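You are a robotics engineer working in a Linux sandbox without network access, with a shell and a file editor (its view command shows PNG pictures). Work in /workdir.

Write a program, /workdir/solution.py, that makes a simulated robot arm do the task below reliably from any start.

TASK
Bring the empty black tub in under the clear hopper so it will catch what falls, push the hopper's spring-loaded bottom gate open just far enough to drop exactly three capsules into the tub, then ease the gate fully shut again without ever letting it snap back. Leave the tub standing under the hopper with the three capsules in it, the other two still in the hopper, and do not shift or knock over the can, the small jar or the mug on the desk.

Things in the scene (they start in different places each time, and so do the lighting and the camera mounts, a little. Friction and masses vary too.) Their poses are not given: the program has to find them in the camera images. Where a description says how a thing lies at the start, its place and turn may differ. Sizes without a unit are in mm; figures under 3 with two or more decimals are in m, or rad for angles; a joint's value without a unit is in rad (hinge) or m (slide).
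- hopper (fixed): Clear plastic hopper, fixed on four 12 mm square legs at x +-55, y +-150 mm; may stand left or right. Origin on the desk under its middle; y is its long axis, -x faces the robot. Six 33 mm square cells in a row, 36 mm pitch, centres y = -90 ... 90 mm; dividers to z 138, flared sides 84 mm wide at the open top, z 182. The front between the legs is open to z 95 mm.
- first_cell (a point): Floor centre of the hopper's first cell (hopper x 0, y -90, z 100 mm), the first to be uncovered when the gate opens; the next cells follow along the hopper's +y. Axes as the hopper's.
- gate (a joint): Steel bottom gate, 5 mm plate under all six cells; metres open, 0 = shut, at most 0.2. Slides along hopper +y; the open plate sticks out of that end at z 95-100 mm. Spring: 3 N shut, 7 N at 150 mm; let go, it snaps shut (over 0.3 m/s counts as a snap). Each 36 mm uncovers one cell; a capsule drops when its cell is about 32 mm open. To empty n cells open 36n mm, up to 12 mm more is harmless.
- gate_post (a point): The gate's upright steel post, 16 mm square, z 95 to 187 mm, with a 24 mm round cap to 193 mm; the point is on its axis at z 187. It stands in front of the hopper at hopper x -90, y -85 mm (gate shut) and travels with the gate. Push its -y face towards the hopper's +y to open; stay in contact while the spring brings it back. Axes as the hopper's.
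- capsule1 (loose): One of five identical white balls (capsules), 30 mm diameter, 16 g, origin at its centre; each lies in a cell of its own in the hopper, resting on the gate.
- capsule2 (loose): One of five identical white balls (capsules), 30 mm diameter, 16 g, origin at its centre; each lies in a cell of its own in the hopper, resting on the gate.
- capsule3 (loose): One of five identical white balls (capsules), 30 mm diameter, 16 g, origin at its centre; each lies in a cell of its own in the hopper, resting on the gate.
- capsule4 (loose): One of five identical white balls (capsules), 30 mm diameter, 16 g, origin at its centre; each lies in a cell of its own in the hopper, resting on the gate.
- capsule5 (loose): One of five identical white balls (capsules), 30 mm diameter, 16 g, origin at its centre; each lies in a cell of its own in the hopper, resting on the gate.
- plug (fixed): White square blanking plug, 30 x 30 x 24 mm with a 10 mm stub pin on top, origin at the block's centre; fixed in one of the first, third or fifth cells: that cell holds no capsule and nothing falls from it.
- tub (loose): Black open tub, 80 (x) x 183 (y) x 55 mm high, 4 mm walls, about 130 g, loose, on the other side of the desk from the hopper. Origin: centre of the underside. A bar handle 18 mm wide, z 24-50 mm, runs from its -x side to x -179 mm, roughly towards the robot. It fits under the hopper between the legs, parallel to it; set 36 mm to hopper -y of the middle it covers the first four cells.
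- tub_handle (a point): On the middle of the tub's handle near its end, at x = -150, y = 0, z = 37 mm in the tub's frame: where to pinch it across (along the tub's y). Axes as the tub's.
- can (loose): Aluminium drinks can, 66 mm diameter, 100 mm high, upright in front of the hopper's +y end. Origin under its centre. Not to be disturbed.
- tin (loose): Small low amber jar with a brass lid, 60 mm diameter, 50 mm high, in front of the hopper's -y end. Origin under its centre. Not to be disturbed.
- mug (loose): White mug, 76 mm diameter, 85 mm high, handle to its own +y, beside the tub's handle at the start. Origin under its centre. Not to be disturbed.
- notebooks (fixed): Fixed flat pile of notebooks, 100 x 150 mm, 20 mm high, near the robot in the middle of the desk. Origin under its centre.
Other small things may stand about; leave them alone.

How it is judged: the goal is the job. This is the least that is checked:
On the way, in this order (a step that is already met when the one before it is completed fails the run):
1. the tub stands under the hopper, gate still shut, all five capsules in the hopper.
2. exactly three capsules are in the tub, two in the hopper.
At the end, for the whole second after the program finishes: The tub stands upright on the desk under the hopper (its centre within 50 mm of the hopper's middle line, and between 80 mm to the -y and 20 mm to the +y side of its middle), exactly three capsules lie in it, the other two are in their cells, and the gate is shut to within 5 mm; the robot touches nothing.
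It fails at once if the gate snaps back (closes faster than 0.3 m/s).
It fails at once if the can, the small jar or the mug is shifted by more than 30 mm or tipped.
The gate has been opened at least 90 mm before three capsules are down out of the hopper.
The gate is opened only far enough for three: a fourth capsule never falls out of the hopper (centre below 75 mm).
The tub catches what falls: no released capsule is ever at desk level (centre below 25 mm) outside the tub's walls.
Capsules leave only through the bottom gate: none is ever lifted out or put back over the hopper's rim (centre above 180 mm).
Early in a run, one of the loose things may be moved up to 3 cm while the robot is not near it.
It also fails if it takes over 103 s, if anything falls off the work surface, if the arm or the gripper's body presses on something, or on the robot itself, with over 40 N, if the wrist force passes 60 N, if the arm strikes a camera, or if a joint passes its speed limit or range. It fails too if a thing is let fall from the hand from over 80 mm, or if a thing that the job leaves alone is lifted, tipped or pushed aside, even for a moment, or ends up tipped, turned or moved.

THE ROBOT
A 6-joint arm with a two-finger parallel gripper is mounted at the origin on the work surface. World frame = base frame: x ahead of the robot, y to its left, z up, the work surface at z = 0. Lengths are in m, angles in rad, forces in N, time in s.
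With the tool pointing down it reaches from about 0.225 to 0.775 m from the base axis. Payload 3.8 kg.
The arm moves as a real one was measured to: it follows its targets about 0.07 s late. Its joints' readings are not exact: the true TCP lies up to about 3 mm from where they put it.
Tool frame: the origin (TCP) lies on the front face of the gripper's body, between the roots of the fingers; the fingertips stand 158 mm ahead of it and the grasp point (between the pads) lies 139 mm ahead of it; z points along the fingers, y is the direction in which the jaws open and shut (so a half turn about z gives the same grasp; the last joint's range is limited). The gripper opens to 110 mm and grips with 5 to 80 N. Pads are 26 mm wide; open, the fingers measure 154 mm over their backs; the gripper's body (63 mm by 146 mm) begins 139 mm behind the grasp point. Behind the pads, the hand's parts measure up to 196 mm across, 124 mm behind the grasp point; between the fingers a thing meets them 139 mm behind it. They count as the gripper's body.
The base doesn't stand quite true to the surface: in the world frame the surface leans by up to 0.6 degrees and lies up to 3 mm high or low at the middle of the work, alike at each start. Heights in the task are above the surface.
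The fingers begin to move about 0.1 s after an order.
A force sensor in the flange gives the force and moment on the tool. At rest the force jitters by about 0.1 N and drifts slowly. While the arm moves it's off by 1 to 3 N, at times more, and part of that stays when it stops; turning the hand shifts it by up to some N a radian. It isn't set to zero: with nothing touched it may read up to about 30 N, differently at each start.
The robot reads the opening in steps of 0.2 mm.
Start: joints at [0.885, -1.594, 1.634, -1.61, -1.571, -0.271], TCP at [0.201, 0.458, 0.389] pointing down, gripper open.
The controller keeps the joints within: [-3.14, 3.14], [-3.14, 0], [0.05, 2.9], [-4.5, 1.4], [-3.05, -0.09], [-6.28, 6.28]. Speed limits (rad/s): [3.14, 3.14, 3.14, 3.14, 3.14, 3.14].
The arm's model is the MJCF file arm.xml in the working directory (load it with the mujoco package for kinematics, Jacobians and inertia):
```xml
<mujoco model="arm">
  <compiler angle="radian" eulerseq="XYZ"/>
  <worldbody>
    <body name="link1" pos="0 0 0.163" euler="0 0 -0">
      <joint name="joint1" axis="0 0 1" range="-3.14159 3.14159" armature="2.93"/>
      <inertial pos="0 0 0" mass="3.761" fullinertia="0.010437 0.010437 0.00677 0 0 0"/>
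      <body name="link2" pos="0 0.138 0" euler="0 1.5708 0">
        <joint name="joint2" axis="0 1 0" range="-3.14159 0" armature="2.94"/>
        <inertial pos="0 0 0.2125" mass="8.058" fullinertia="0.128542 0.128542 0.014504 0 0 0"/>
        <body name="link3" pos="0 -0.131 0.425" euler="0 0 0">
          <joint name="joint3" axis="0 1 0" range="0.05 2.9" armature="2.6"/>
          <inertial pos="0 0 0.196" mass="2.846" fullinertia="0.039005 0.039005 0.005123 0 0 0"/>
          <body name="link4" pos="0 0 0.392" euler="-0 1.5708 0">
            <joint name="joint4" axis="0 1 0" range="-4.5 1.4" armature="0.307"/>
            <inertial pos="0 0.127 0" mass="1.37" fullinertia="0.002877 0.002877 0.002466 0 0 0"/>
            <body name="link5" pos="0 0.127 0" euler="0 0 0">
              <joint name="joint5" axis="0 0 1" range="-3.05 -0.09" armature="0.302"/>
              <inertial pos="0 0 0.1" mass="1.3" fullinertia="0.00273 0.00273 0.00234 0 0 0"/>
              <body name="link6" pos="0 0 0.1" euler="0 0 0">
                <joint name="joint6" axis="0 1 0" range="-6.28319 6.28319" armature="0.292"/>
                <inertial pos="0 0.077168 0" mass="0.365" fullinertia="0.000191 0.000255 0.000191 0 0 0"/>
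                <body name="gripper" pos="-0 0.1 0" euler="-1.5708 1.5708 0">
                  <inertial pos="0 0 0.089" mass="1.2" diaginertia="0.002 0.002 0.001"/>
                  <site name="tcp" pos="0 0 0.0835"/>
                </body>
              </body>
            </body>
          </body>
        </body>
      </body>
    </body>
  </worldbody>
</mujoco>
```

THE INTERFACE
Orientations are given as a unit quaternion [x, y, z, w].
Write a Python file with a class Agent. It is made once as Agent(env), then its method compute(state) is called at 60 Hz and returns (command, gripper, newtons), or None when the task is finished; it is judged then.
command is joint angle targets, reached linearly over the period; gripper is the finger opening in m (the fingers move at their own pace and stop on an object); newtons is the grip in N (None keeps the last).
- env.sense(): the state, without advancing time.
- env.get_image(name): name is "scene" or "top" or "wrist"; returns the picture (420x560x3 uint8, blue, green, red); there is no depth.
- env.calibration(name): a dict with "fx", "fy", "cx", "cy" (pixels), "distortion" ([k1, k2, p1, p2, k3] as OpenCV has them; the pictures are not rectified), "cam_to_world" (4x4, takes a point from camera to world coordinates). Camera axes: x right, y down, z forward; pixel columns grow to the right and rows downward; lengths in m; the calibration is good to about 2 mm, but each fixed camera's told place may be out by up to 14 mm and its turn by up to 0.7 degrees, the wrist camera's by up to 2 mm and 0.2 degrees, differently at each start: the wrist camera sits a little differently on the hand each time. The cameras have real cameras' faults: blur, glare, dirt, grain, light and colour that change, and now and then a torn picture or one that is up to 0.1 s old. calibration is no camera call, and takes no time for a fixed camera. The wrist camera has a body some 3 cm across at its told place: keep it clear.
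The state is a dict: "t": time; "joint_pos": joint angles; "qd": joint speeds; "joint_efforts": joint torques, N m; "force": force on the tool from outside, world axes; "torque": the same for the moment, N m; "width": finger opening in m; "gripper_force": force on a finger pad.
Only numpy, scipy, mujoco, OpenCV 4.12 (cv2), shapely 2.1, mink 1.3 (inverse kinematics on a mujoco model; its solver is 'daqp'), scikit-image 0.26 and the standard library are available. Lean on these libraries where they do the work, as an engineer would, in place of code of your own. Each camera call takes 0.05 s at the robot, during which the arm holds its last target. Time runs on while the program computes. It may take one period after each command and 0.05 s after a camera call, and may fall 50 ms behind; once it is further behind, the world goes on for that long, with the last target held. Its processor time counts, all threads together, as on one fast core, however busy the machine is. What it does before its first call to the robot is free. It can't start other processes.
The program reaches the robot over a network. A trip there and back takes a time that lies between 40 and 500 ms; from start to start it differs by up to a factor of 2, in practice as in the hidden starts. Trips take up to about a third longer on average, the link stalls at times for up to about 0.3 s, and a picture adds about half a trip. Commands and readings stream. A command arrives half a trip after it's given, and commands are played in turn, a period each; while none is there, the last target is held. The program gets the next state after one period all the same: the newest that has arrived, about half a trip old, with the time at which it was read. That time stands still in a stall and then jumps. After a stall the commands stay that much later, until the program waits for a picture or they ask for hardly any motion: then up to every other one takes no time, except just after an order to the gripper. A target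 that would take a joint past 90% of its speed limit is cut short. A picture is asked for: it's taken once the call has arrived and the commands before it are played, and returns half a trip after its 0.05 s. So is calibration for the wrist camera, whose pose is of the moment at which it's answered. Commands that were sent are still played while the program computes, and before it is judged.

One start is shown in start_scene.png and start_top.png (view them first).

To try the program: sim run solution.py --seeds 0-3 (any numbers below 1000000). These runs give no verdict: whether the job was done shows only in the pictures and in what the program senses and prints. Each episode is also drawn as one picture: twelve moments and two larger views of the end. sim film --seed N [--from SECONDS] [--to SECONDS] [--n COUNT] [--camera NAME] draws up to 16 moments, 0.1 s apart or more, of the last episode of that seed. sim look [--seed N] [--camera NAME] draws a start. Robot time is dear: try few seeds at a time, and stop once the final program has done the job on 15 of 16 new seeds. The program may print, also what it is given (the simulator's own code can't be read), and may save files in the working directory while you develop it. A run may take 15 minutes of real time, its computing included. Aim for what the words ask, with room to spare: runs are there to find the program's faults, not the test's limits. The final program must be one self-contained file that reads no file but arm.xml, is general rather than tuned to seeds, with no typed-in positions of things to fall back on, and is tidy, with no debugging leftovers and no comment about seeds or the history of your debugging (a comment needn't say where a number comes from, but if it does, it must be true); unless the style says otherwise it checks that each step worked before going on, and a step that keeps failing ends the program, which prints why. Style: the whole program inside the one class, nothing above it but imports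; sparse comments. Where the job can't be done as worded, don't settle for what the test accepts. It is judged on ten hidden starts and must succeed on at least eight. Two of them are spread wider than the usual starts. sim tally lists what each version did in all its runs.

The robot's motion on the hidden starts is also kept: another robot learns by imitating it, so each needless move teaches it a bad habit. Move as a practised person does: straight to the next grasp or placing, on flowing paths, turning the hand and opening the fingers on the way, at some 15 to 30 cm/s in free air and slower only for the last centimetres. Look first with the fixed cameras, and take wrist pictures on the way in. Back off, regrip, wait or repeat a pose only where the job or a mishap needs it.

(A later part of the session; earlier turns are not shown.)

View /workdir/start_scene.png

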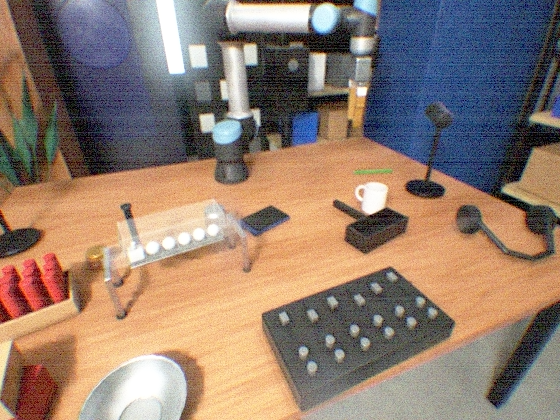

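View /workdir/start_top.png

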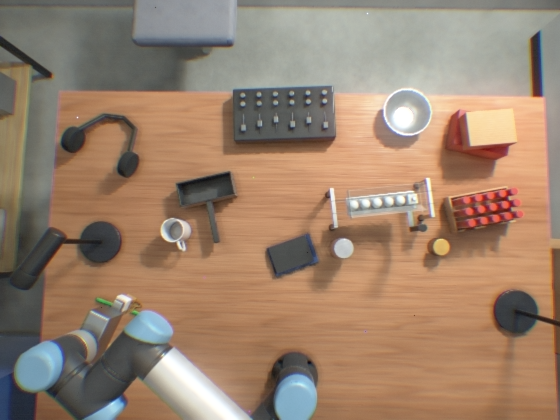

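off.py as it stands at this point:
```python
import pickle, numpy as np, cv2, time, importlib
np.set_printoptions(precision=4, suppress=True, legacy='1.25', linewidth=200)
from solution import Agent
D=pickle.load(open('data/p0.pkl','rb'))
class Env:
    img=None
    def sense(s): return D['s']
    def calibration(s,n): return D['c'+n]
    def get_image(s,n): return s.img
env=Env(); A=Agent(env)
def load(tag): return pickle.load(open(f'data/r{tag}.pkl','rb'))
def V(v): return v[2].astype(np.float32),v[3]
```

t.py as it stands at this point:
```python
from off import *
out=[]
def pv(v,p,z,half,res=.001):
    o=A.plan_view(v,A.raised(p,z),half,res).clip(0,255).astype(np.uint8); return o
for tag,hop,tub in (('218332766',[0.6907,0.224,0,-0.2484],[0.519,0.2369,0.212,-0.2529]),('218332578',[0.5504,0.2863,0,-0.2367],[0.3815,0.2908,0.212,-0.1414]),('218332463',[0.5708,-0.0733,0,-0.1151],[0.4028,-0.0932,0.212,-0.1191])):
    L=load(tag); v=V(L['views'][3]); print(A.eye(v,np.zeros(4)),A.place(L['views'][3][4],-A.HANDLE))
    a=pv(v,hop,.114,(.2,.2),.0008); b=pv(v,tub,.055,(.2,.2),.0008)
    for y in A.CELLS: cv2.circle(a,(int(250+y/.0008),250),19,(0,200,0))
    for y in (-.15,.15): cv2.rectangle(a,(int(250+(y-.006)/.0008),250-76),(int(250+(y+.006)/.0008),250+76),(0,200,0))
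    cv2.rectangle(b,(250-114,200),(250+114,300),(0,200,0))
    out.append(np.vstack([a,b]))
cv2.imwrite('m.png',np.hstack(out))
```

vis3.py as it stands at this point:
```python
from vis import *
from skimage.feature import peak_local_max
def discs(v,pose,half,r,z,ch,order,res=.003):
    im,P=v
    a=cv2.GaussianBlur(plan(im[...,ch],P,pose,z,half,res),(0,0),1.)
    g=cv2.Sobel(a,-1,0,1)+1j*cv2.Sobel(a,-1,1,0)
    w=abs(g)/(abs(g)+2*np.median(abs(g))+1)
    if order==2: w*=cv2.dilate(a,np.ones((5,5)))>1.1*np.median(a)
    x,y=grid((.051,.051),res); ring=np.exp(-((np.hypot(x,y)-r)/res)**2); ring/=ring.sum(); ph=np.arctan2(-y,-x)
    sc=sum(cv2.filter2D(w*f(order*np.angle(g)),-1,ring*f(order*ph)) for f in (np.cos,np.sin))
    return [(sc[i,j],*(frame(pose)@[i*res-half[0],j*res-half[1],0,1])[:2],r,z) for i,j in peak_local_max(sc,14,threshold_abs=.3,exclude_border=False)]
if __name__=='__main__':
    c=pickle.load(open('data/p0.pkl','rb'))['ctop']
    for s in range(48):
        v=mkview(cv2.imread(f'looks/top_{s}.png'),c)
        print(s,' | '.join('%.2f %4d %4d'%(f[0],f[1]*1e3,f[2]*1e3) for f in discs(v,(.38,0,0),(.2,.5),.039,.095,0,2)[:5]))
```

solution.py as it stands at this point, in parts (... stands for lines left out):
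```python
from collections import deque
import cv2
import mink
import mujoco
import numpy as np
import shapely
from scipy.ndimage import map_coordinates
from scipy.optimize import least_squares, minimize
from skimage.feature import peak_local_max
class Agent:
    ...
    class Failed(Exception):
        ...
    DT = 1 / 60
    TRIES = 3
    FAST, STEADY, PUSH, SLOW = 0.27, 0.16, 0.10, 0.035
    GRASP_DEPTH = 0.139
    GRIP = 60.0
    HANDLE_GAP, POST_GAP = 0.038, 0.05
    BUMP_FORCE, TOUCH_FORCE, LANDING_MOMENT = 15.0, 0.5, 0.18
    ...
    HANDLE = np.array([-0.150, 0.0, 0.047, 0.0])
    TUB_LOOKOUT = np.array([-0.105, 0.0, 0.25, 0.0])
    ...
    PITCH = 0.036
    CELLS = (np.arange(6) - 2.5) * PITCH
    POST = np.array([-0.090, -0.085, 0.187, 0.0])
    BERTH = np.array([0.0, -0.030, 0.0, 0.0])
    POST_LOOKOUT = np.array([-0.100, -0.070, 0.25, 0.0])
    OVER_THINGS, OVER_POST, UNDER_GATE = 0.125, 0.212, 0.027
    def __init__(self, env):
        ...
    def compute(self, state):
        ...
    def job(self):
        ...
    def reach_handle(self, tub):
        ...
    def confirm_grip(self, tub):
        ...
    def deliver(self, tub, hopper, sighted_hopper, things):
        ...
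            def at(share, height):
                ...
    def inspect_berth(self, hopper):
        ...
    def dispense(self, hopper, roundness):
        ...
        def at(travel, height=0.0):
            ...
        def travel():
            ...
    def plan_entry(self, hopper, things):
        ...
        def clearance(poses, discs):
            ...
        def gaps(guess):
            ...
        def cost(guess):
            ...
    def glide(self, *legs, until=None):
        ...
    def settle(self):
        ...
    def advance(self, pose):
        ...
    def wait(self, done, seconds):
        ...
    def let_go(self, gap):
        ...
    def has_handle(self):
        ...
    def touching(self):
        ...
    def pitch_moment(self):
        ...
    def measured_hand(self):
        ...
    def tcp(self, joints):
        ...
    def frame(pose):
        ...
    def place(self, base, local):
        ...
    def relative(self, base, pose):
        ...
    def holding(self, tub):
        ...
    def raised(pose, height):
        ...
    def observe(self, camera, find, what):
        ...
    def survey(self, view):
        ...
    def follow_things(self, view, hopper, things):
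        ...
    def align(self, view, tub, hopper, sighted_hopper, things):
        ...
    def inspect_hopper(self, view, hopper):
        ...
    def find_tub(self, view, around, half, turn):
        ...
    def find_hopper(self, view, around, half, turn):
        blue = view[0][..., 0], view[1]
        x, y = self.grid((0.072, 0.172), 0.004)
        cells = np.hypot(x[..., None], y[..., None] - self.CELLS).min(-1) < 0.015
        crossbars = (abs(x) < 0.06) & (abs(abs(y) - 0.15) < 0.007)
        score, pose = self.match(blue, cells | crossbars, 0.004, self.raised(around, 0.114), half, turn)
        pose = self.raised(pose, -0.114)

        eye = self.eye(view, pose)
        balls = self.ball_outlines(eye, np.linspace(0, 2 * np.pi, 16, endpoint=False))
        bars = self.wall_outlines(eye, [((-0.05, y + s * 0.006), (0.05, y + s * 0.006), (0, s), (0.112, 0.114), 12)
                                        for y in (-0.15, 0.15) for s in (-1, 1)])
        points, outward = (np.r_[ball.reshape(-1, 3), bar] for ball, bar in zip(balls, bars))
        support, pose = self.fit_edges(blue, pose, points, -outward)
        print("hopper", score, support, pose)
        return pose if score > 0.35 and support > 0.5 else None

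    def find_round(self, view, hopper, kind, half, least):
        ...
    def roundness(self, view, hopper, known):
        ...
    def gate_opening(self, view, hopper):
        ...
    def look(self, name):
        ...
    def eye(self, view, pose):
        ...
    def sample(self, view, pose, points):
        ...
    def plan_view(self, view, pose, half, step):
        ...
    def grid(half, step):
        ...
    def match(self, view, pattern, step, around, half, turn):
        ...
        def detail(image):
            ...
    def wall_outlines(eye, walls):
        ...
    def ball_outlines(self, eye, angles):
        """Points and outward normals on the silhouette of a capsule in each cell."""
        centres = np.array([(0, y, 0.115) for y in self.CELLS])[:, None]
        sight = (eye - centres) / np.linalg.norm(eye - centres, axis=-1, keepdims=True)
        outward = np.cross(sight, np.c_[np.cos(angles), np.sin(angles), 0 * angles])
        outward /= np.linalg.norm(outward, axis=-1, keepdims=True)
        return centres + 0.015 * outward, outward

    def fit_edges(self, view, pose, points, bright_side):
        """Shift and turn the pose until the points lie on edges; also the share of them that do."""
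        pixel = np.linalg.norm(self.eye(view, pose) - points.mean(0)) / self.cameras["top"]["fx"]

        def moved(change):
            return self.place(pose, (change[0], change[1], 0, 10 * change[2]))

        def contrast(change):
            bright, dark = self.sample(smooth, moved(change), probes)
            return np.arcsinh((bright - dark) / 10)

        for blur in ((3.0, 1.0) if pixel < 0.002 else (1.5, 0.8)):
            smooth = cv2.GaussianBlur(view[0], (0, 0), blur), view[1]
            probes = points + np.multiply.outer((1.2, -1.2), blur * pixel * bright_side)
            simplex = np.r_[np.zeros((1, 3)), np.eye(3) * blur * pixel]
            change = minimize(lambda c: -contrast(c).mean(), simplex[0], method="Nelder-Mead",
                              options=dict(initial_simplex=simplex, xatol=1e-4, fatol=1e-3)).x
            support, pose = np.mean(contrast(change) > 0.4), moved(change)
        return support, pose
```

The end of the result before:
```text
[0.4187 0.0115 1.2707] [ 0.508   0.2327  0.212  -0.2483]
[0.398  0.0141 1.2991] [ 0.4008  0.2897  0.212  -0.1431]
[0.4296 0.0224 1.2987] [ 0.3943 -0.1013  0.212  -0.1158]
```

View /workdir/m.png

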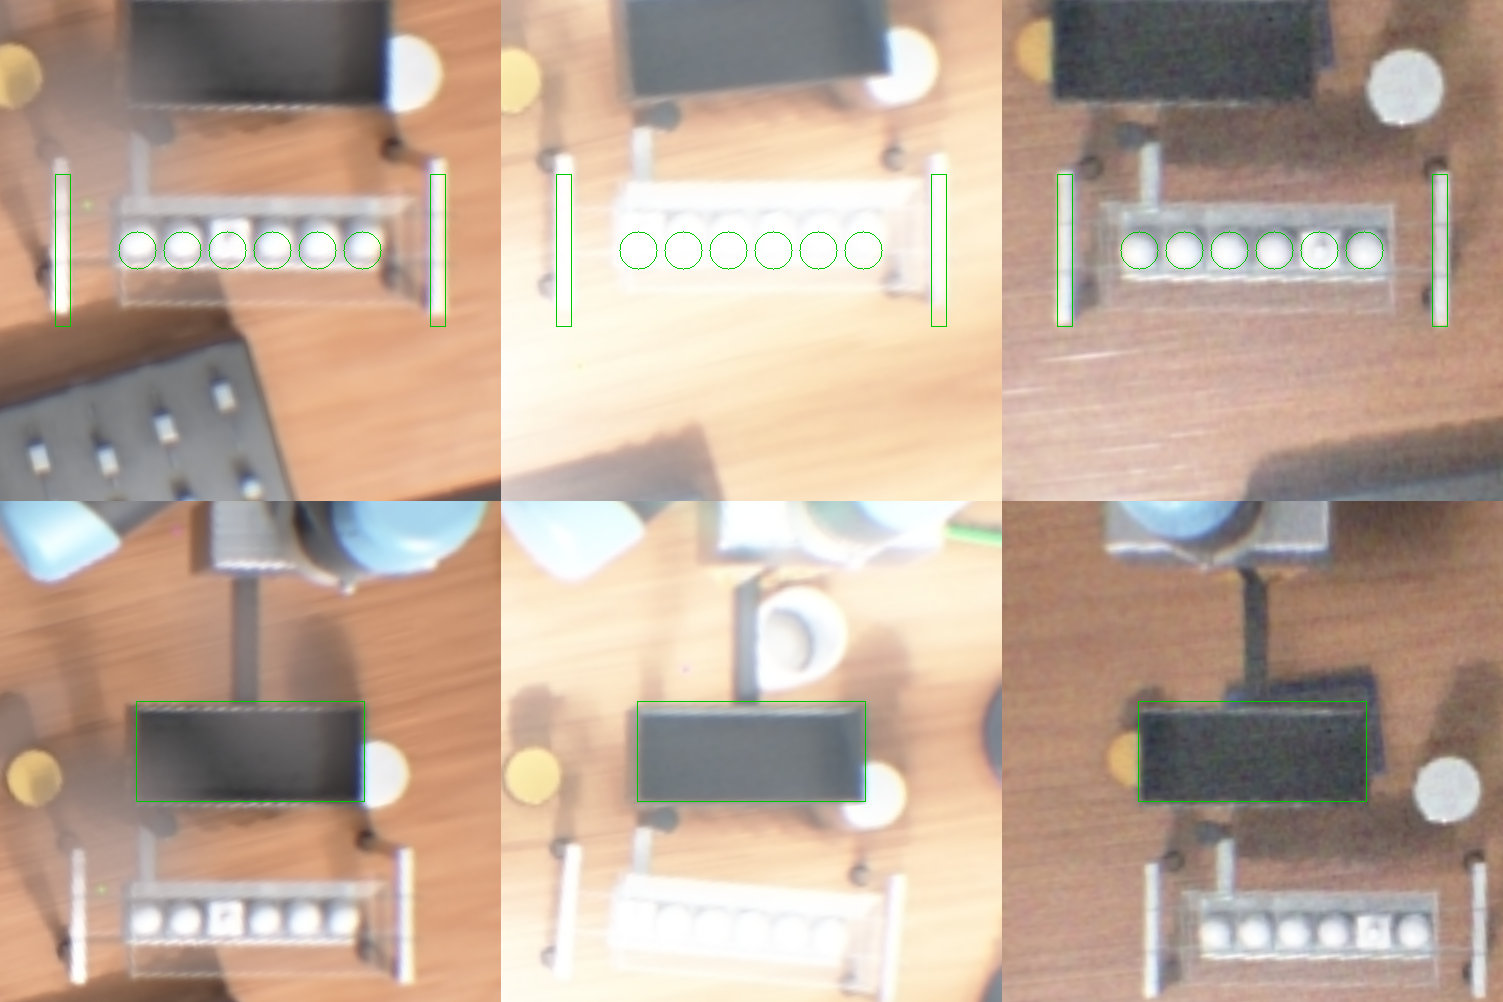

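```bash
cd /workdir; python - <<'E'
s=open('solution.py').read()
a=s.index('        eye = self.eye(view, pose)\n        balls'); b=s.index('        print("hopper"')
s=s[:a]+'''        walls = []
        for s in (-1, 1):
            walls += [((s * 0.0275, -0.07), (s * 0.0275, 0.1), (s, 0), (0.098, 0.1), 12),
                      ((-0.078, -0.085 + s * 0.008), (-0.05, -0.085 + s * 0.008), (0, s), (0.098, 0.1), 5)]
            for y in (-0.15, 0.15):
                walls += [((-0.055, y + s * 0.006), (0.055, y + s * 0.006), (0, s), (0.112, 0.114), 10),
                          ((s * 0.061, y - 0.004), (s * 0.061, y + 0.004), (s, 0), (0.112, 0.114), 10)]
        eye = self.eye(view, pose)
        angles = np.linspace(0, 2 * np.pi, 12, endpoint=False)
        ring = np.c_[np.cos(angles), np.sin(angles), 0 * angles]
        bright = [self.wall_outlines(eye, walls), *zip(*self.ball_outlines(eye, angles))]
        dark = [((x, y, 0.004) + 0.0095 * ring, ring) for x in (-0.055, 0.055) for y in (-0.15, 0.15)]
        dark += 2 * [((*self.POST[:2], 0.192) + 0.012 * ring, ring)]
        points = np.vstack([points for points, _ in bright + dark])
        bright_side = np.vstack([-outward for _, outward in bright] + [outward for _, outward in dark])
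        support, pose = self.fit_edges(blue, pose, points, bright_side)
'''+s[b:]
a=s.index('    def fit_edges')
s=s[:a]+'''    def fit_edges(self, view, pose, points, bright_side):
        """Shift and turn the pose until the points lie on edges; also the share of them that do."""
        def moved(change):
            return self.place(pose, (change[0], change[1], 0, 10 * change[2]))

        def contrast(change):
            bright, dark = self.sample(smooth, moved(change), probes)
            return np.arcsinh((bright - dark) / 10)

        pixel = np.linalg.norm(self.eye(view, pose) - points.mean(0)) / self.cameras["top"]["fx"]
        starts = [(x, 0, 0) for x in np.arange(-0.018, 0.019, 0.003)]
        for width in (max(0.0025, pixel), pixel):
            smooth = cv2.GaussianBlur(view[0], (0, 0), 0.8 * width / pixel), view[1]
            probes = points + np.multiply.outer((1.2, -1.2), width * bright_side)
            start = max(starts, key=lambda change: contrast(change).mean())
            simplex = start + np.r_[np.zeros((1, 3)), np.eye(3) * width]
            starts = [minimize(lambda change: -contrast(change).mean(), start, method="Nelder-Mead",
                               options=dict(initial_simplex=simplex, xatol=1e-4, fatol=1e-3)).x]
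        return np.mean(contrast(starts[0]) > 0.4), moved(starts[0])
'''
open('solution.py','w').write(s)
E
cat > t.py <<'E'
from off import *
import io,contextlib
out=[]
def show(v,h,res=.0012):
    a=A.plan_view(v,A.raised(h,.114),(.11,.19),res).clip(0,255).astype(np.uint8); cx,cy=.19/res,.11/res
    for y in A.CELLS: cv2.circle(a,(round(cx+y/res),round(cy)),round(.015/res),(0,200,0))
    for y in (-.15,.15): cv2.rectangle(a,(round(cx+(y-.006)/res),round(cy-.061/res)),(round(cx+(y+.006)/res),round(cy+.061/res)),(0,200,0))
    out.append(a)
W=np.array([.58,0,0,0])
for tag in ('218332766','218332578','218332463','217892454'):
    L=load(tag); vs=[v for v in L['views'] if v[0]!='scene']
    for k in (0,3): v=V(vs[k]); h=A.find_hopper(v,W,(.24,.44),.6); show(v,h)
    k=5 if tag[2]=='7' else 4
    v=V(vs[k]); h,r=A.inspect_hopper(v,A.place(vs[k][4],-A.POST_LOOKOUT)*(1,1,0,1)); show(v,h)
    for w in vs[k+1:]: A.roundness(V(w),h,(5,))
for s in range(48):
    env.img=cv2.imread(f'looks/top_{s}.png'); v=A.look('top')
    with contextlib.redirect_stdout(io.StringIO()) as f: h=A.find_hopper(v,W,(.24,.44),.6)
    print([round(float(x),2) for x in f.getvalue().split()[1:3]],end=' '); show(v,h)
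cv2.imwrite('m.png',np.vstack([np.hstack(out[i:i+6]) for i in range(0,60,6)]))
E
python t.py
```

View /workdir/m.png

```text
hopper 0.7234780788421631 0.8643410852713178 [ 0.6807  0.2255  0.     -0.2511]
hopper 0.735207200050354 0.8527131782945736 [ 0.6807  0.2255  0.     -0.2515]
hopper 0.4632725715637207 0.7015503875968992 [ 0.6675  0.2242  0.     -0.2362]
round [39.8601 55.4141  9.48   32.097  34.9902 34.8435]
round [ 0.158  27.6127  7.3243 64.9607 40.4192 28.5845]
round [-5.0749 25.3613  8.8987 72.2282 39.8302 30.3967]
round [ 1.4059  1.6903  7.6668 28.558  31.5026 32.3947]
round [ 1.3957  1.6122  7.6496 29.6496 34.738  32.6699]
round [ 1.3174  1.5449  7.4412 29.471  34.2301 32.7031]
hopper 0.5483627915382385 0.6511627906976745 [ 0.5353  0.2895  0.     -0.2384]
hopper 0.5530330538749695 0.5348837209302325 [ 0.5078  0.2967  0.     -0.2439]
hopper 0.6886878609657288 0.7790697674418605 [ 0.55    0.2891  0.     -0.2291]
round [18.8573 57.0611 61.5369 47.8483 56.3067 47.6089]
round [23.9869 52.1081 57.7328 46.8143 55.0157 51.0223]
round [-1.3712 -9.8928 -4.481  65.7462 54.5449 47.7114]
round [  5.9613 -10.9844   0.5967  -3.4979  64.0001  53.226 ]
round [21.1582  0.5921  2.526   7.4699 56.9377 51.8399]
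hopper 0.7726713418960571 0.9224806201550387 [ 0.569  -0.0737  0.     -0.1218]
hopper 0.774389922618866 0.9108527131782945 [ 0.569  -0.0738  0.     -0.1214]
hopper 0.7178386449813843 0.8023255813953488 [ 0.5557 -0.0843  0.     -0.1139]
round [46.9974 71.4463 69.3776 66.5173  6.5075 46.349 ]
round [ 7.4776 22.1408 33.9458 64.8623 24.5493 57.6543]
round [ 9.199  -0.3011  1.2067 64.187   8.5146 49.3844]
hopper 0.5855909585952759 0.8604651162790697 [ 0.5935 -0.1619  0.      0.2271]
hopper 0.5745865702629089 0.8604651162790697 [ 0.5935 -0.1619  0.      0.2269]
hopper 0.6380353569984436 0.7286821705426356 [ 0.6013 -0.1831  0.      0.2288]
round [35.3879 49.2125 49.9306 39.5562 13.1594 26.7073]
round [ 2.3252 12.2037  0.8551 39.4731 13.2572 44.407 ]
round [-0.8598 -1.2331  0.5149 31.544  11.6927 26.0751]
[0.65, 0.84] [0.58, 0.86] [0.75, 0.9] [0.75, 0.9] [0.76, 0.95] [0.58, 0.9] [0.73, 0.85] [0.79, 0.83] [0.72, 0.93] [0.52, 0.83] [0.7, 0.94] [0.63, 0.9] [0.62, 0.79] [0.74, 0.91] [0.66, 0.86] [0.76, 0.92] [0.77, 0.86] [0.7, 0.86] [0.52, 0.75] [0.82, 0.87] [0.6, 0.84] [0.68, 0.9] [0.75, 0.87] [0.75, 0.9] [0.8, 0.81] [0.78, 0.9] [0.77, 0.86] [0.71, 0.86] [0.73, 0.84] [0.75, 0.9] [0.76, 0.88] [0.64, 0.83] [0.77, 0.89] [0.74, 0.86] [0.78, 0.91] [0.68, 0.9] [0.72, 0.86] [0.66, 0.9] [0.73, 0.84] [0.74, 0.89] [0.77, 0.85] [0.7, 0.77] [0.71, 0.81] [0.82, 0.87] [0.74, 0.86] [0.6, 0.83] [0.8, 0.88] [0.72, 0.85]
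```

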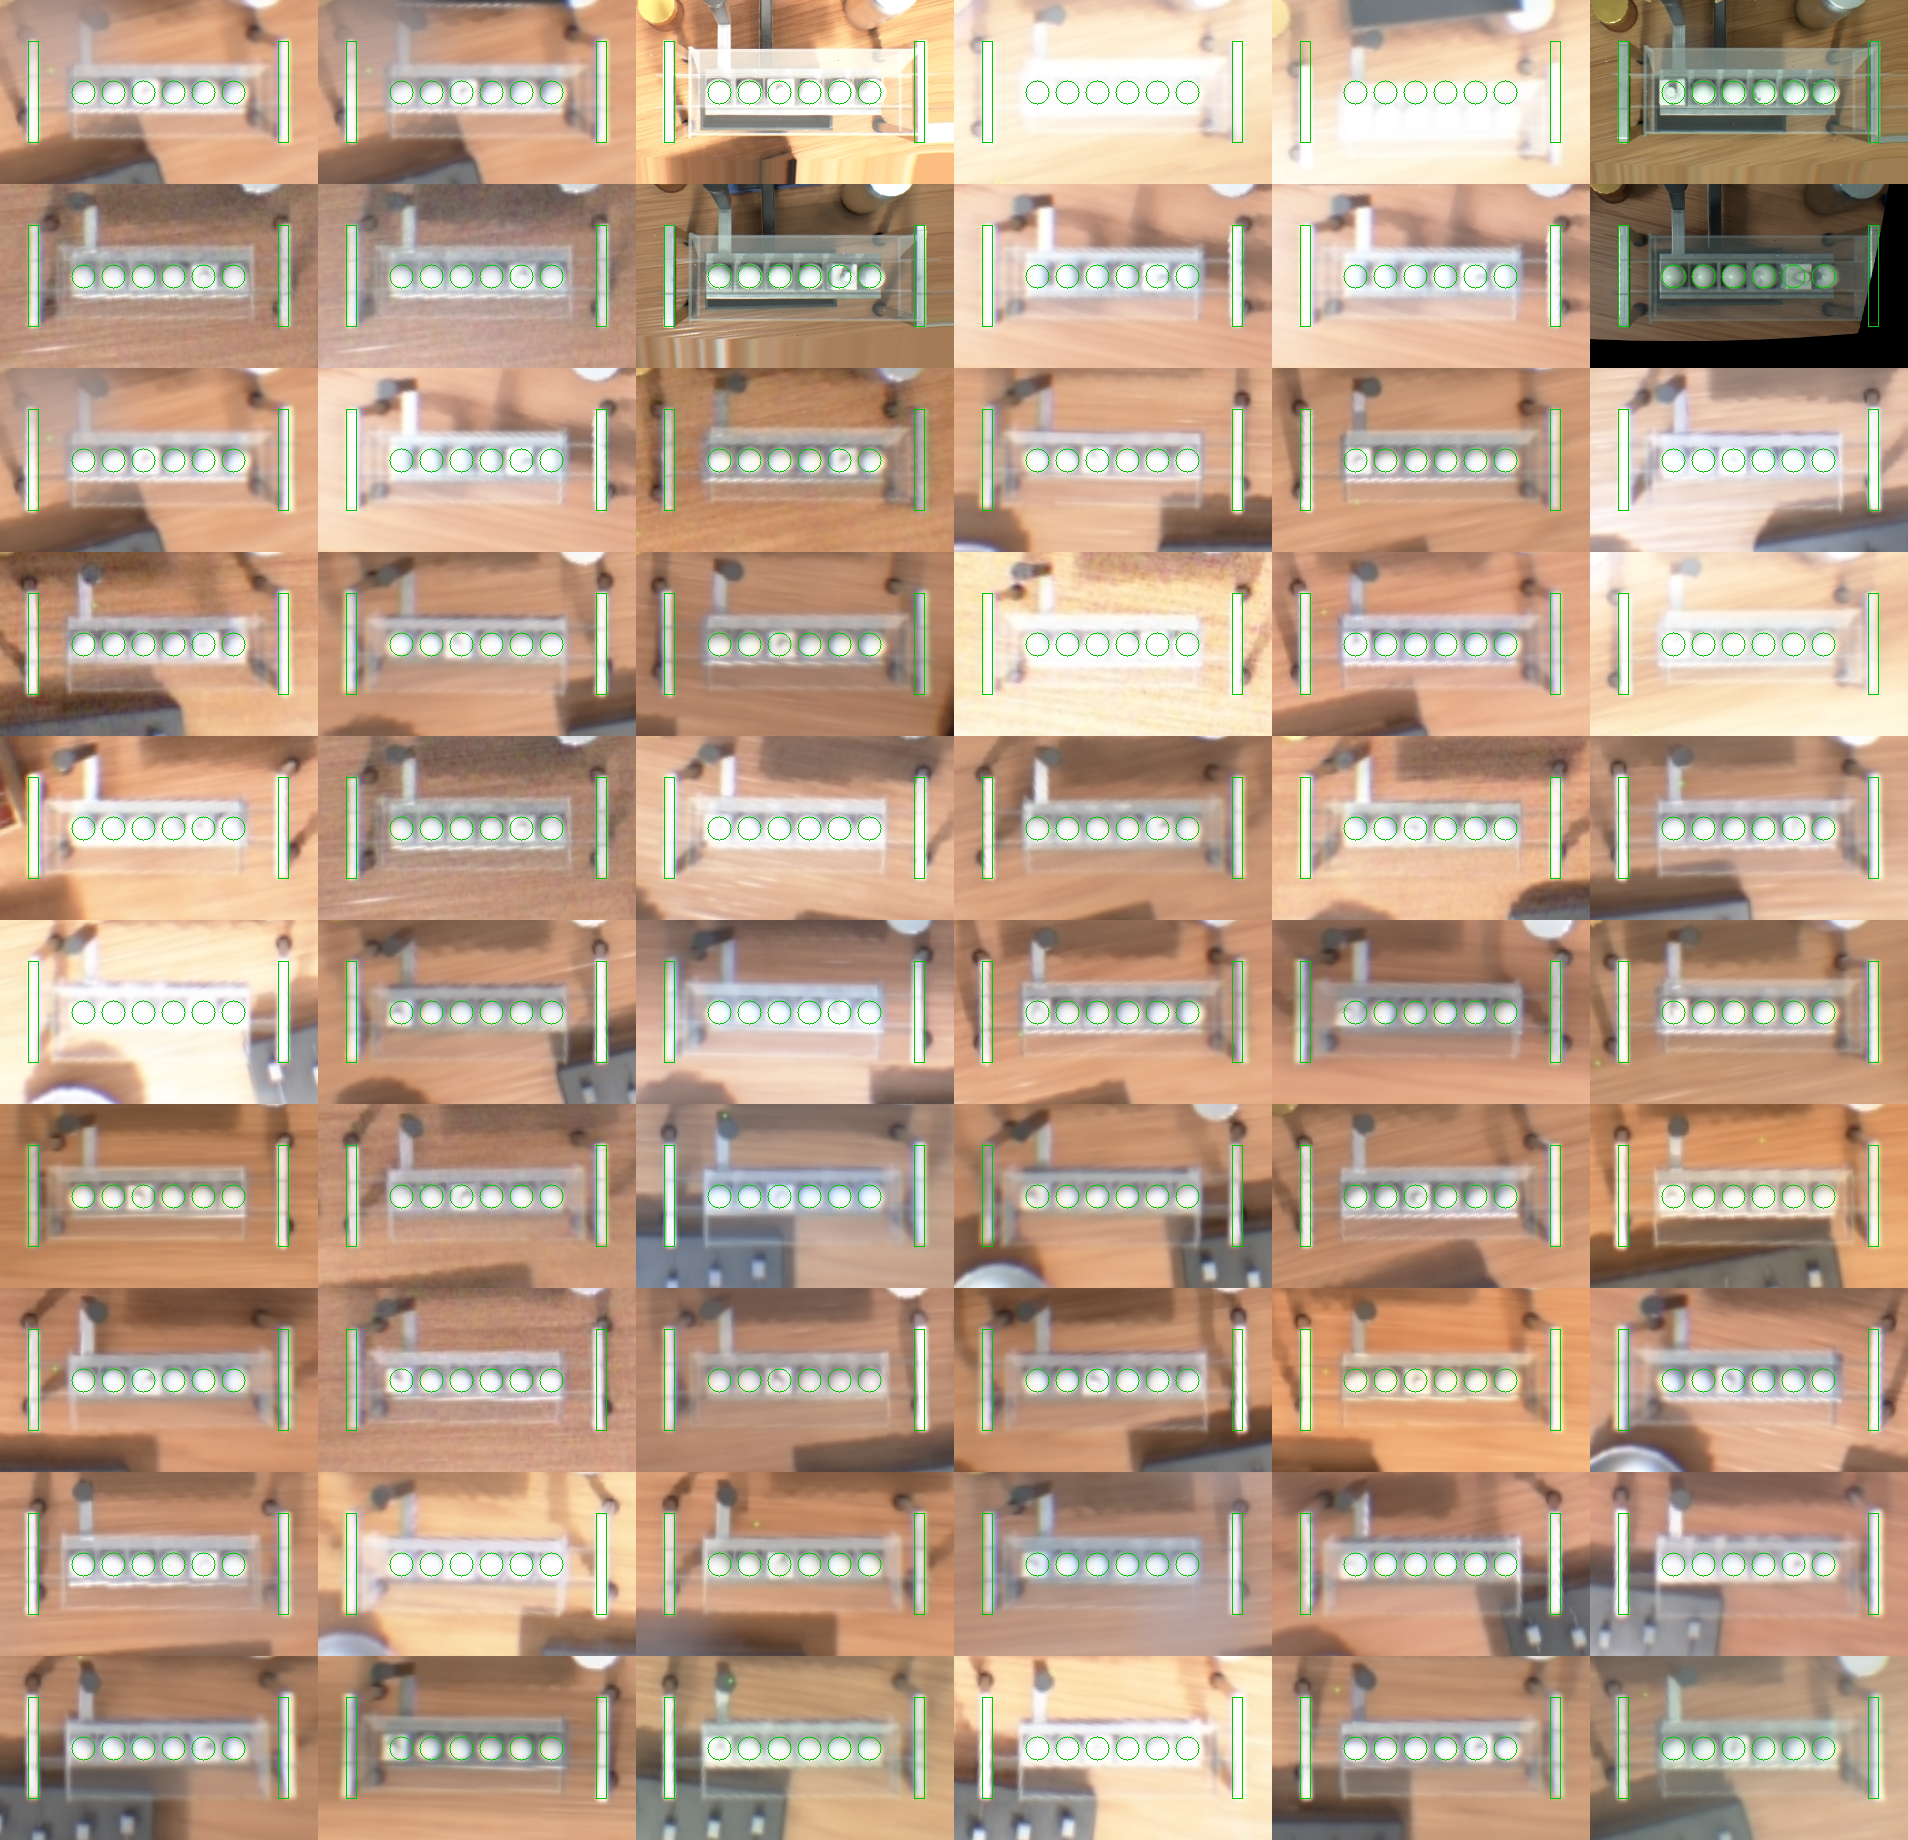

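```bash
cd /workdir; for s in $(seq 0 47); do f=$(sim look --seed $s --camera wrist | sed 's/picture: //'); cp $f looks/wr_$s.png; done; python -c "
import cv2,numpy as np
ims=[cv2.putText(cv2.resize(cv2.imread(f'looks/wr_{i}.png'),None,fx=.42,fy=.42,interpolation=cv2.INTER_NEAREST),str(i),(5,22),0,.8,(255,0,0),2) for i in range(48)]
cv2.imwrite('m.png',np.vstack([np.hstack(ims[i:i+8]) for i in range(0,48,8)]))"
```

View /workdir/m.png

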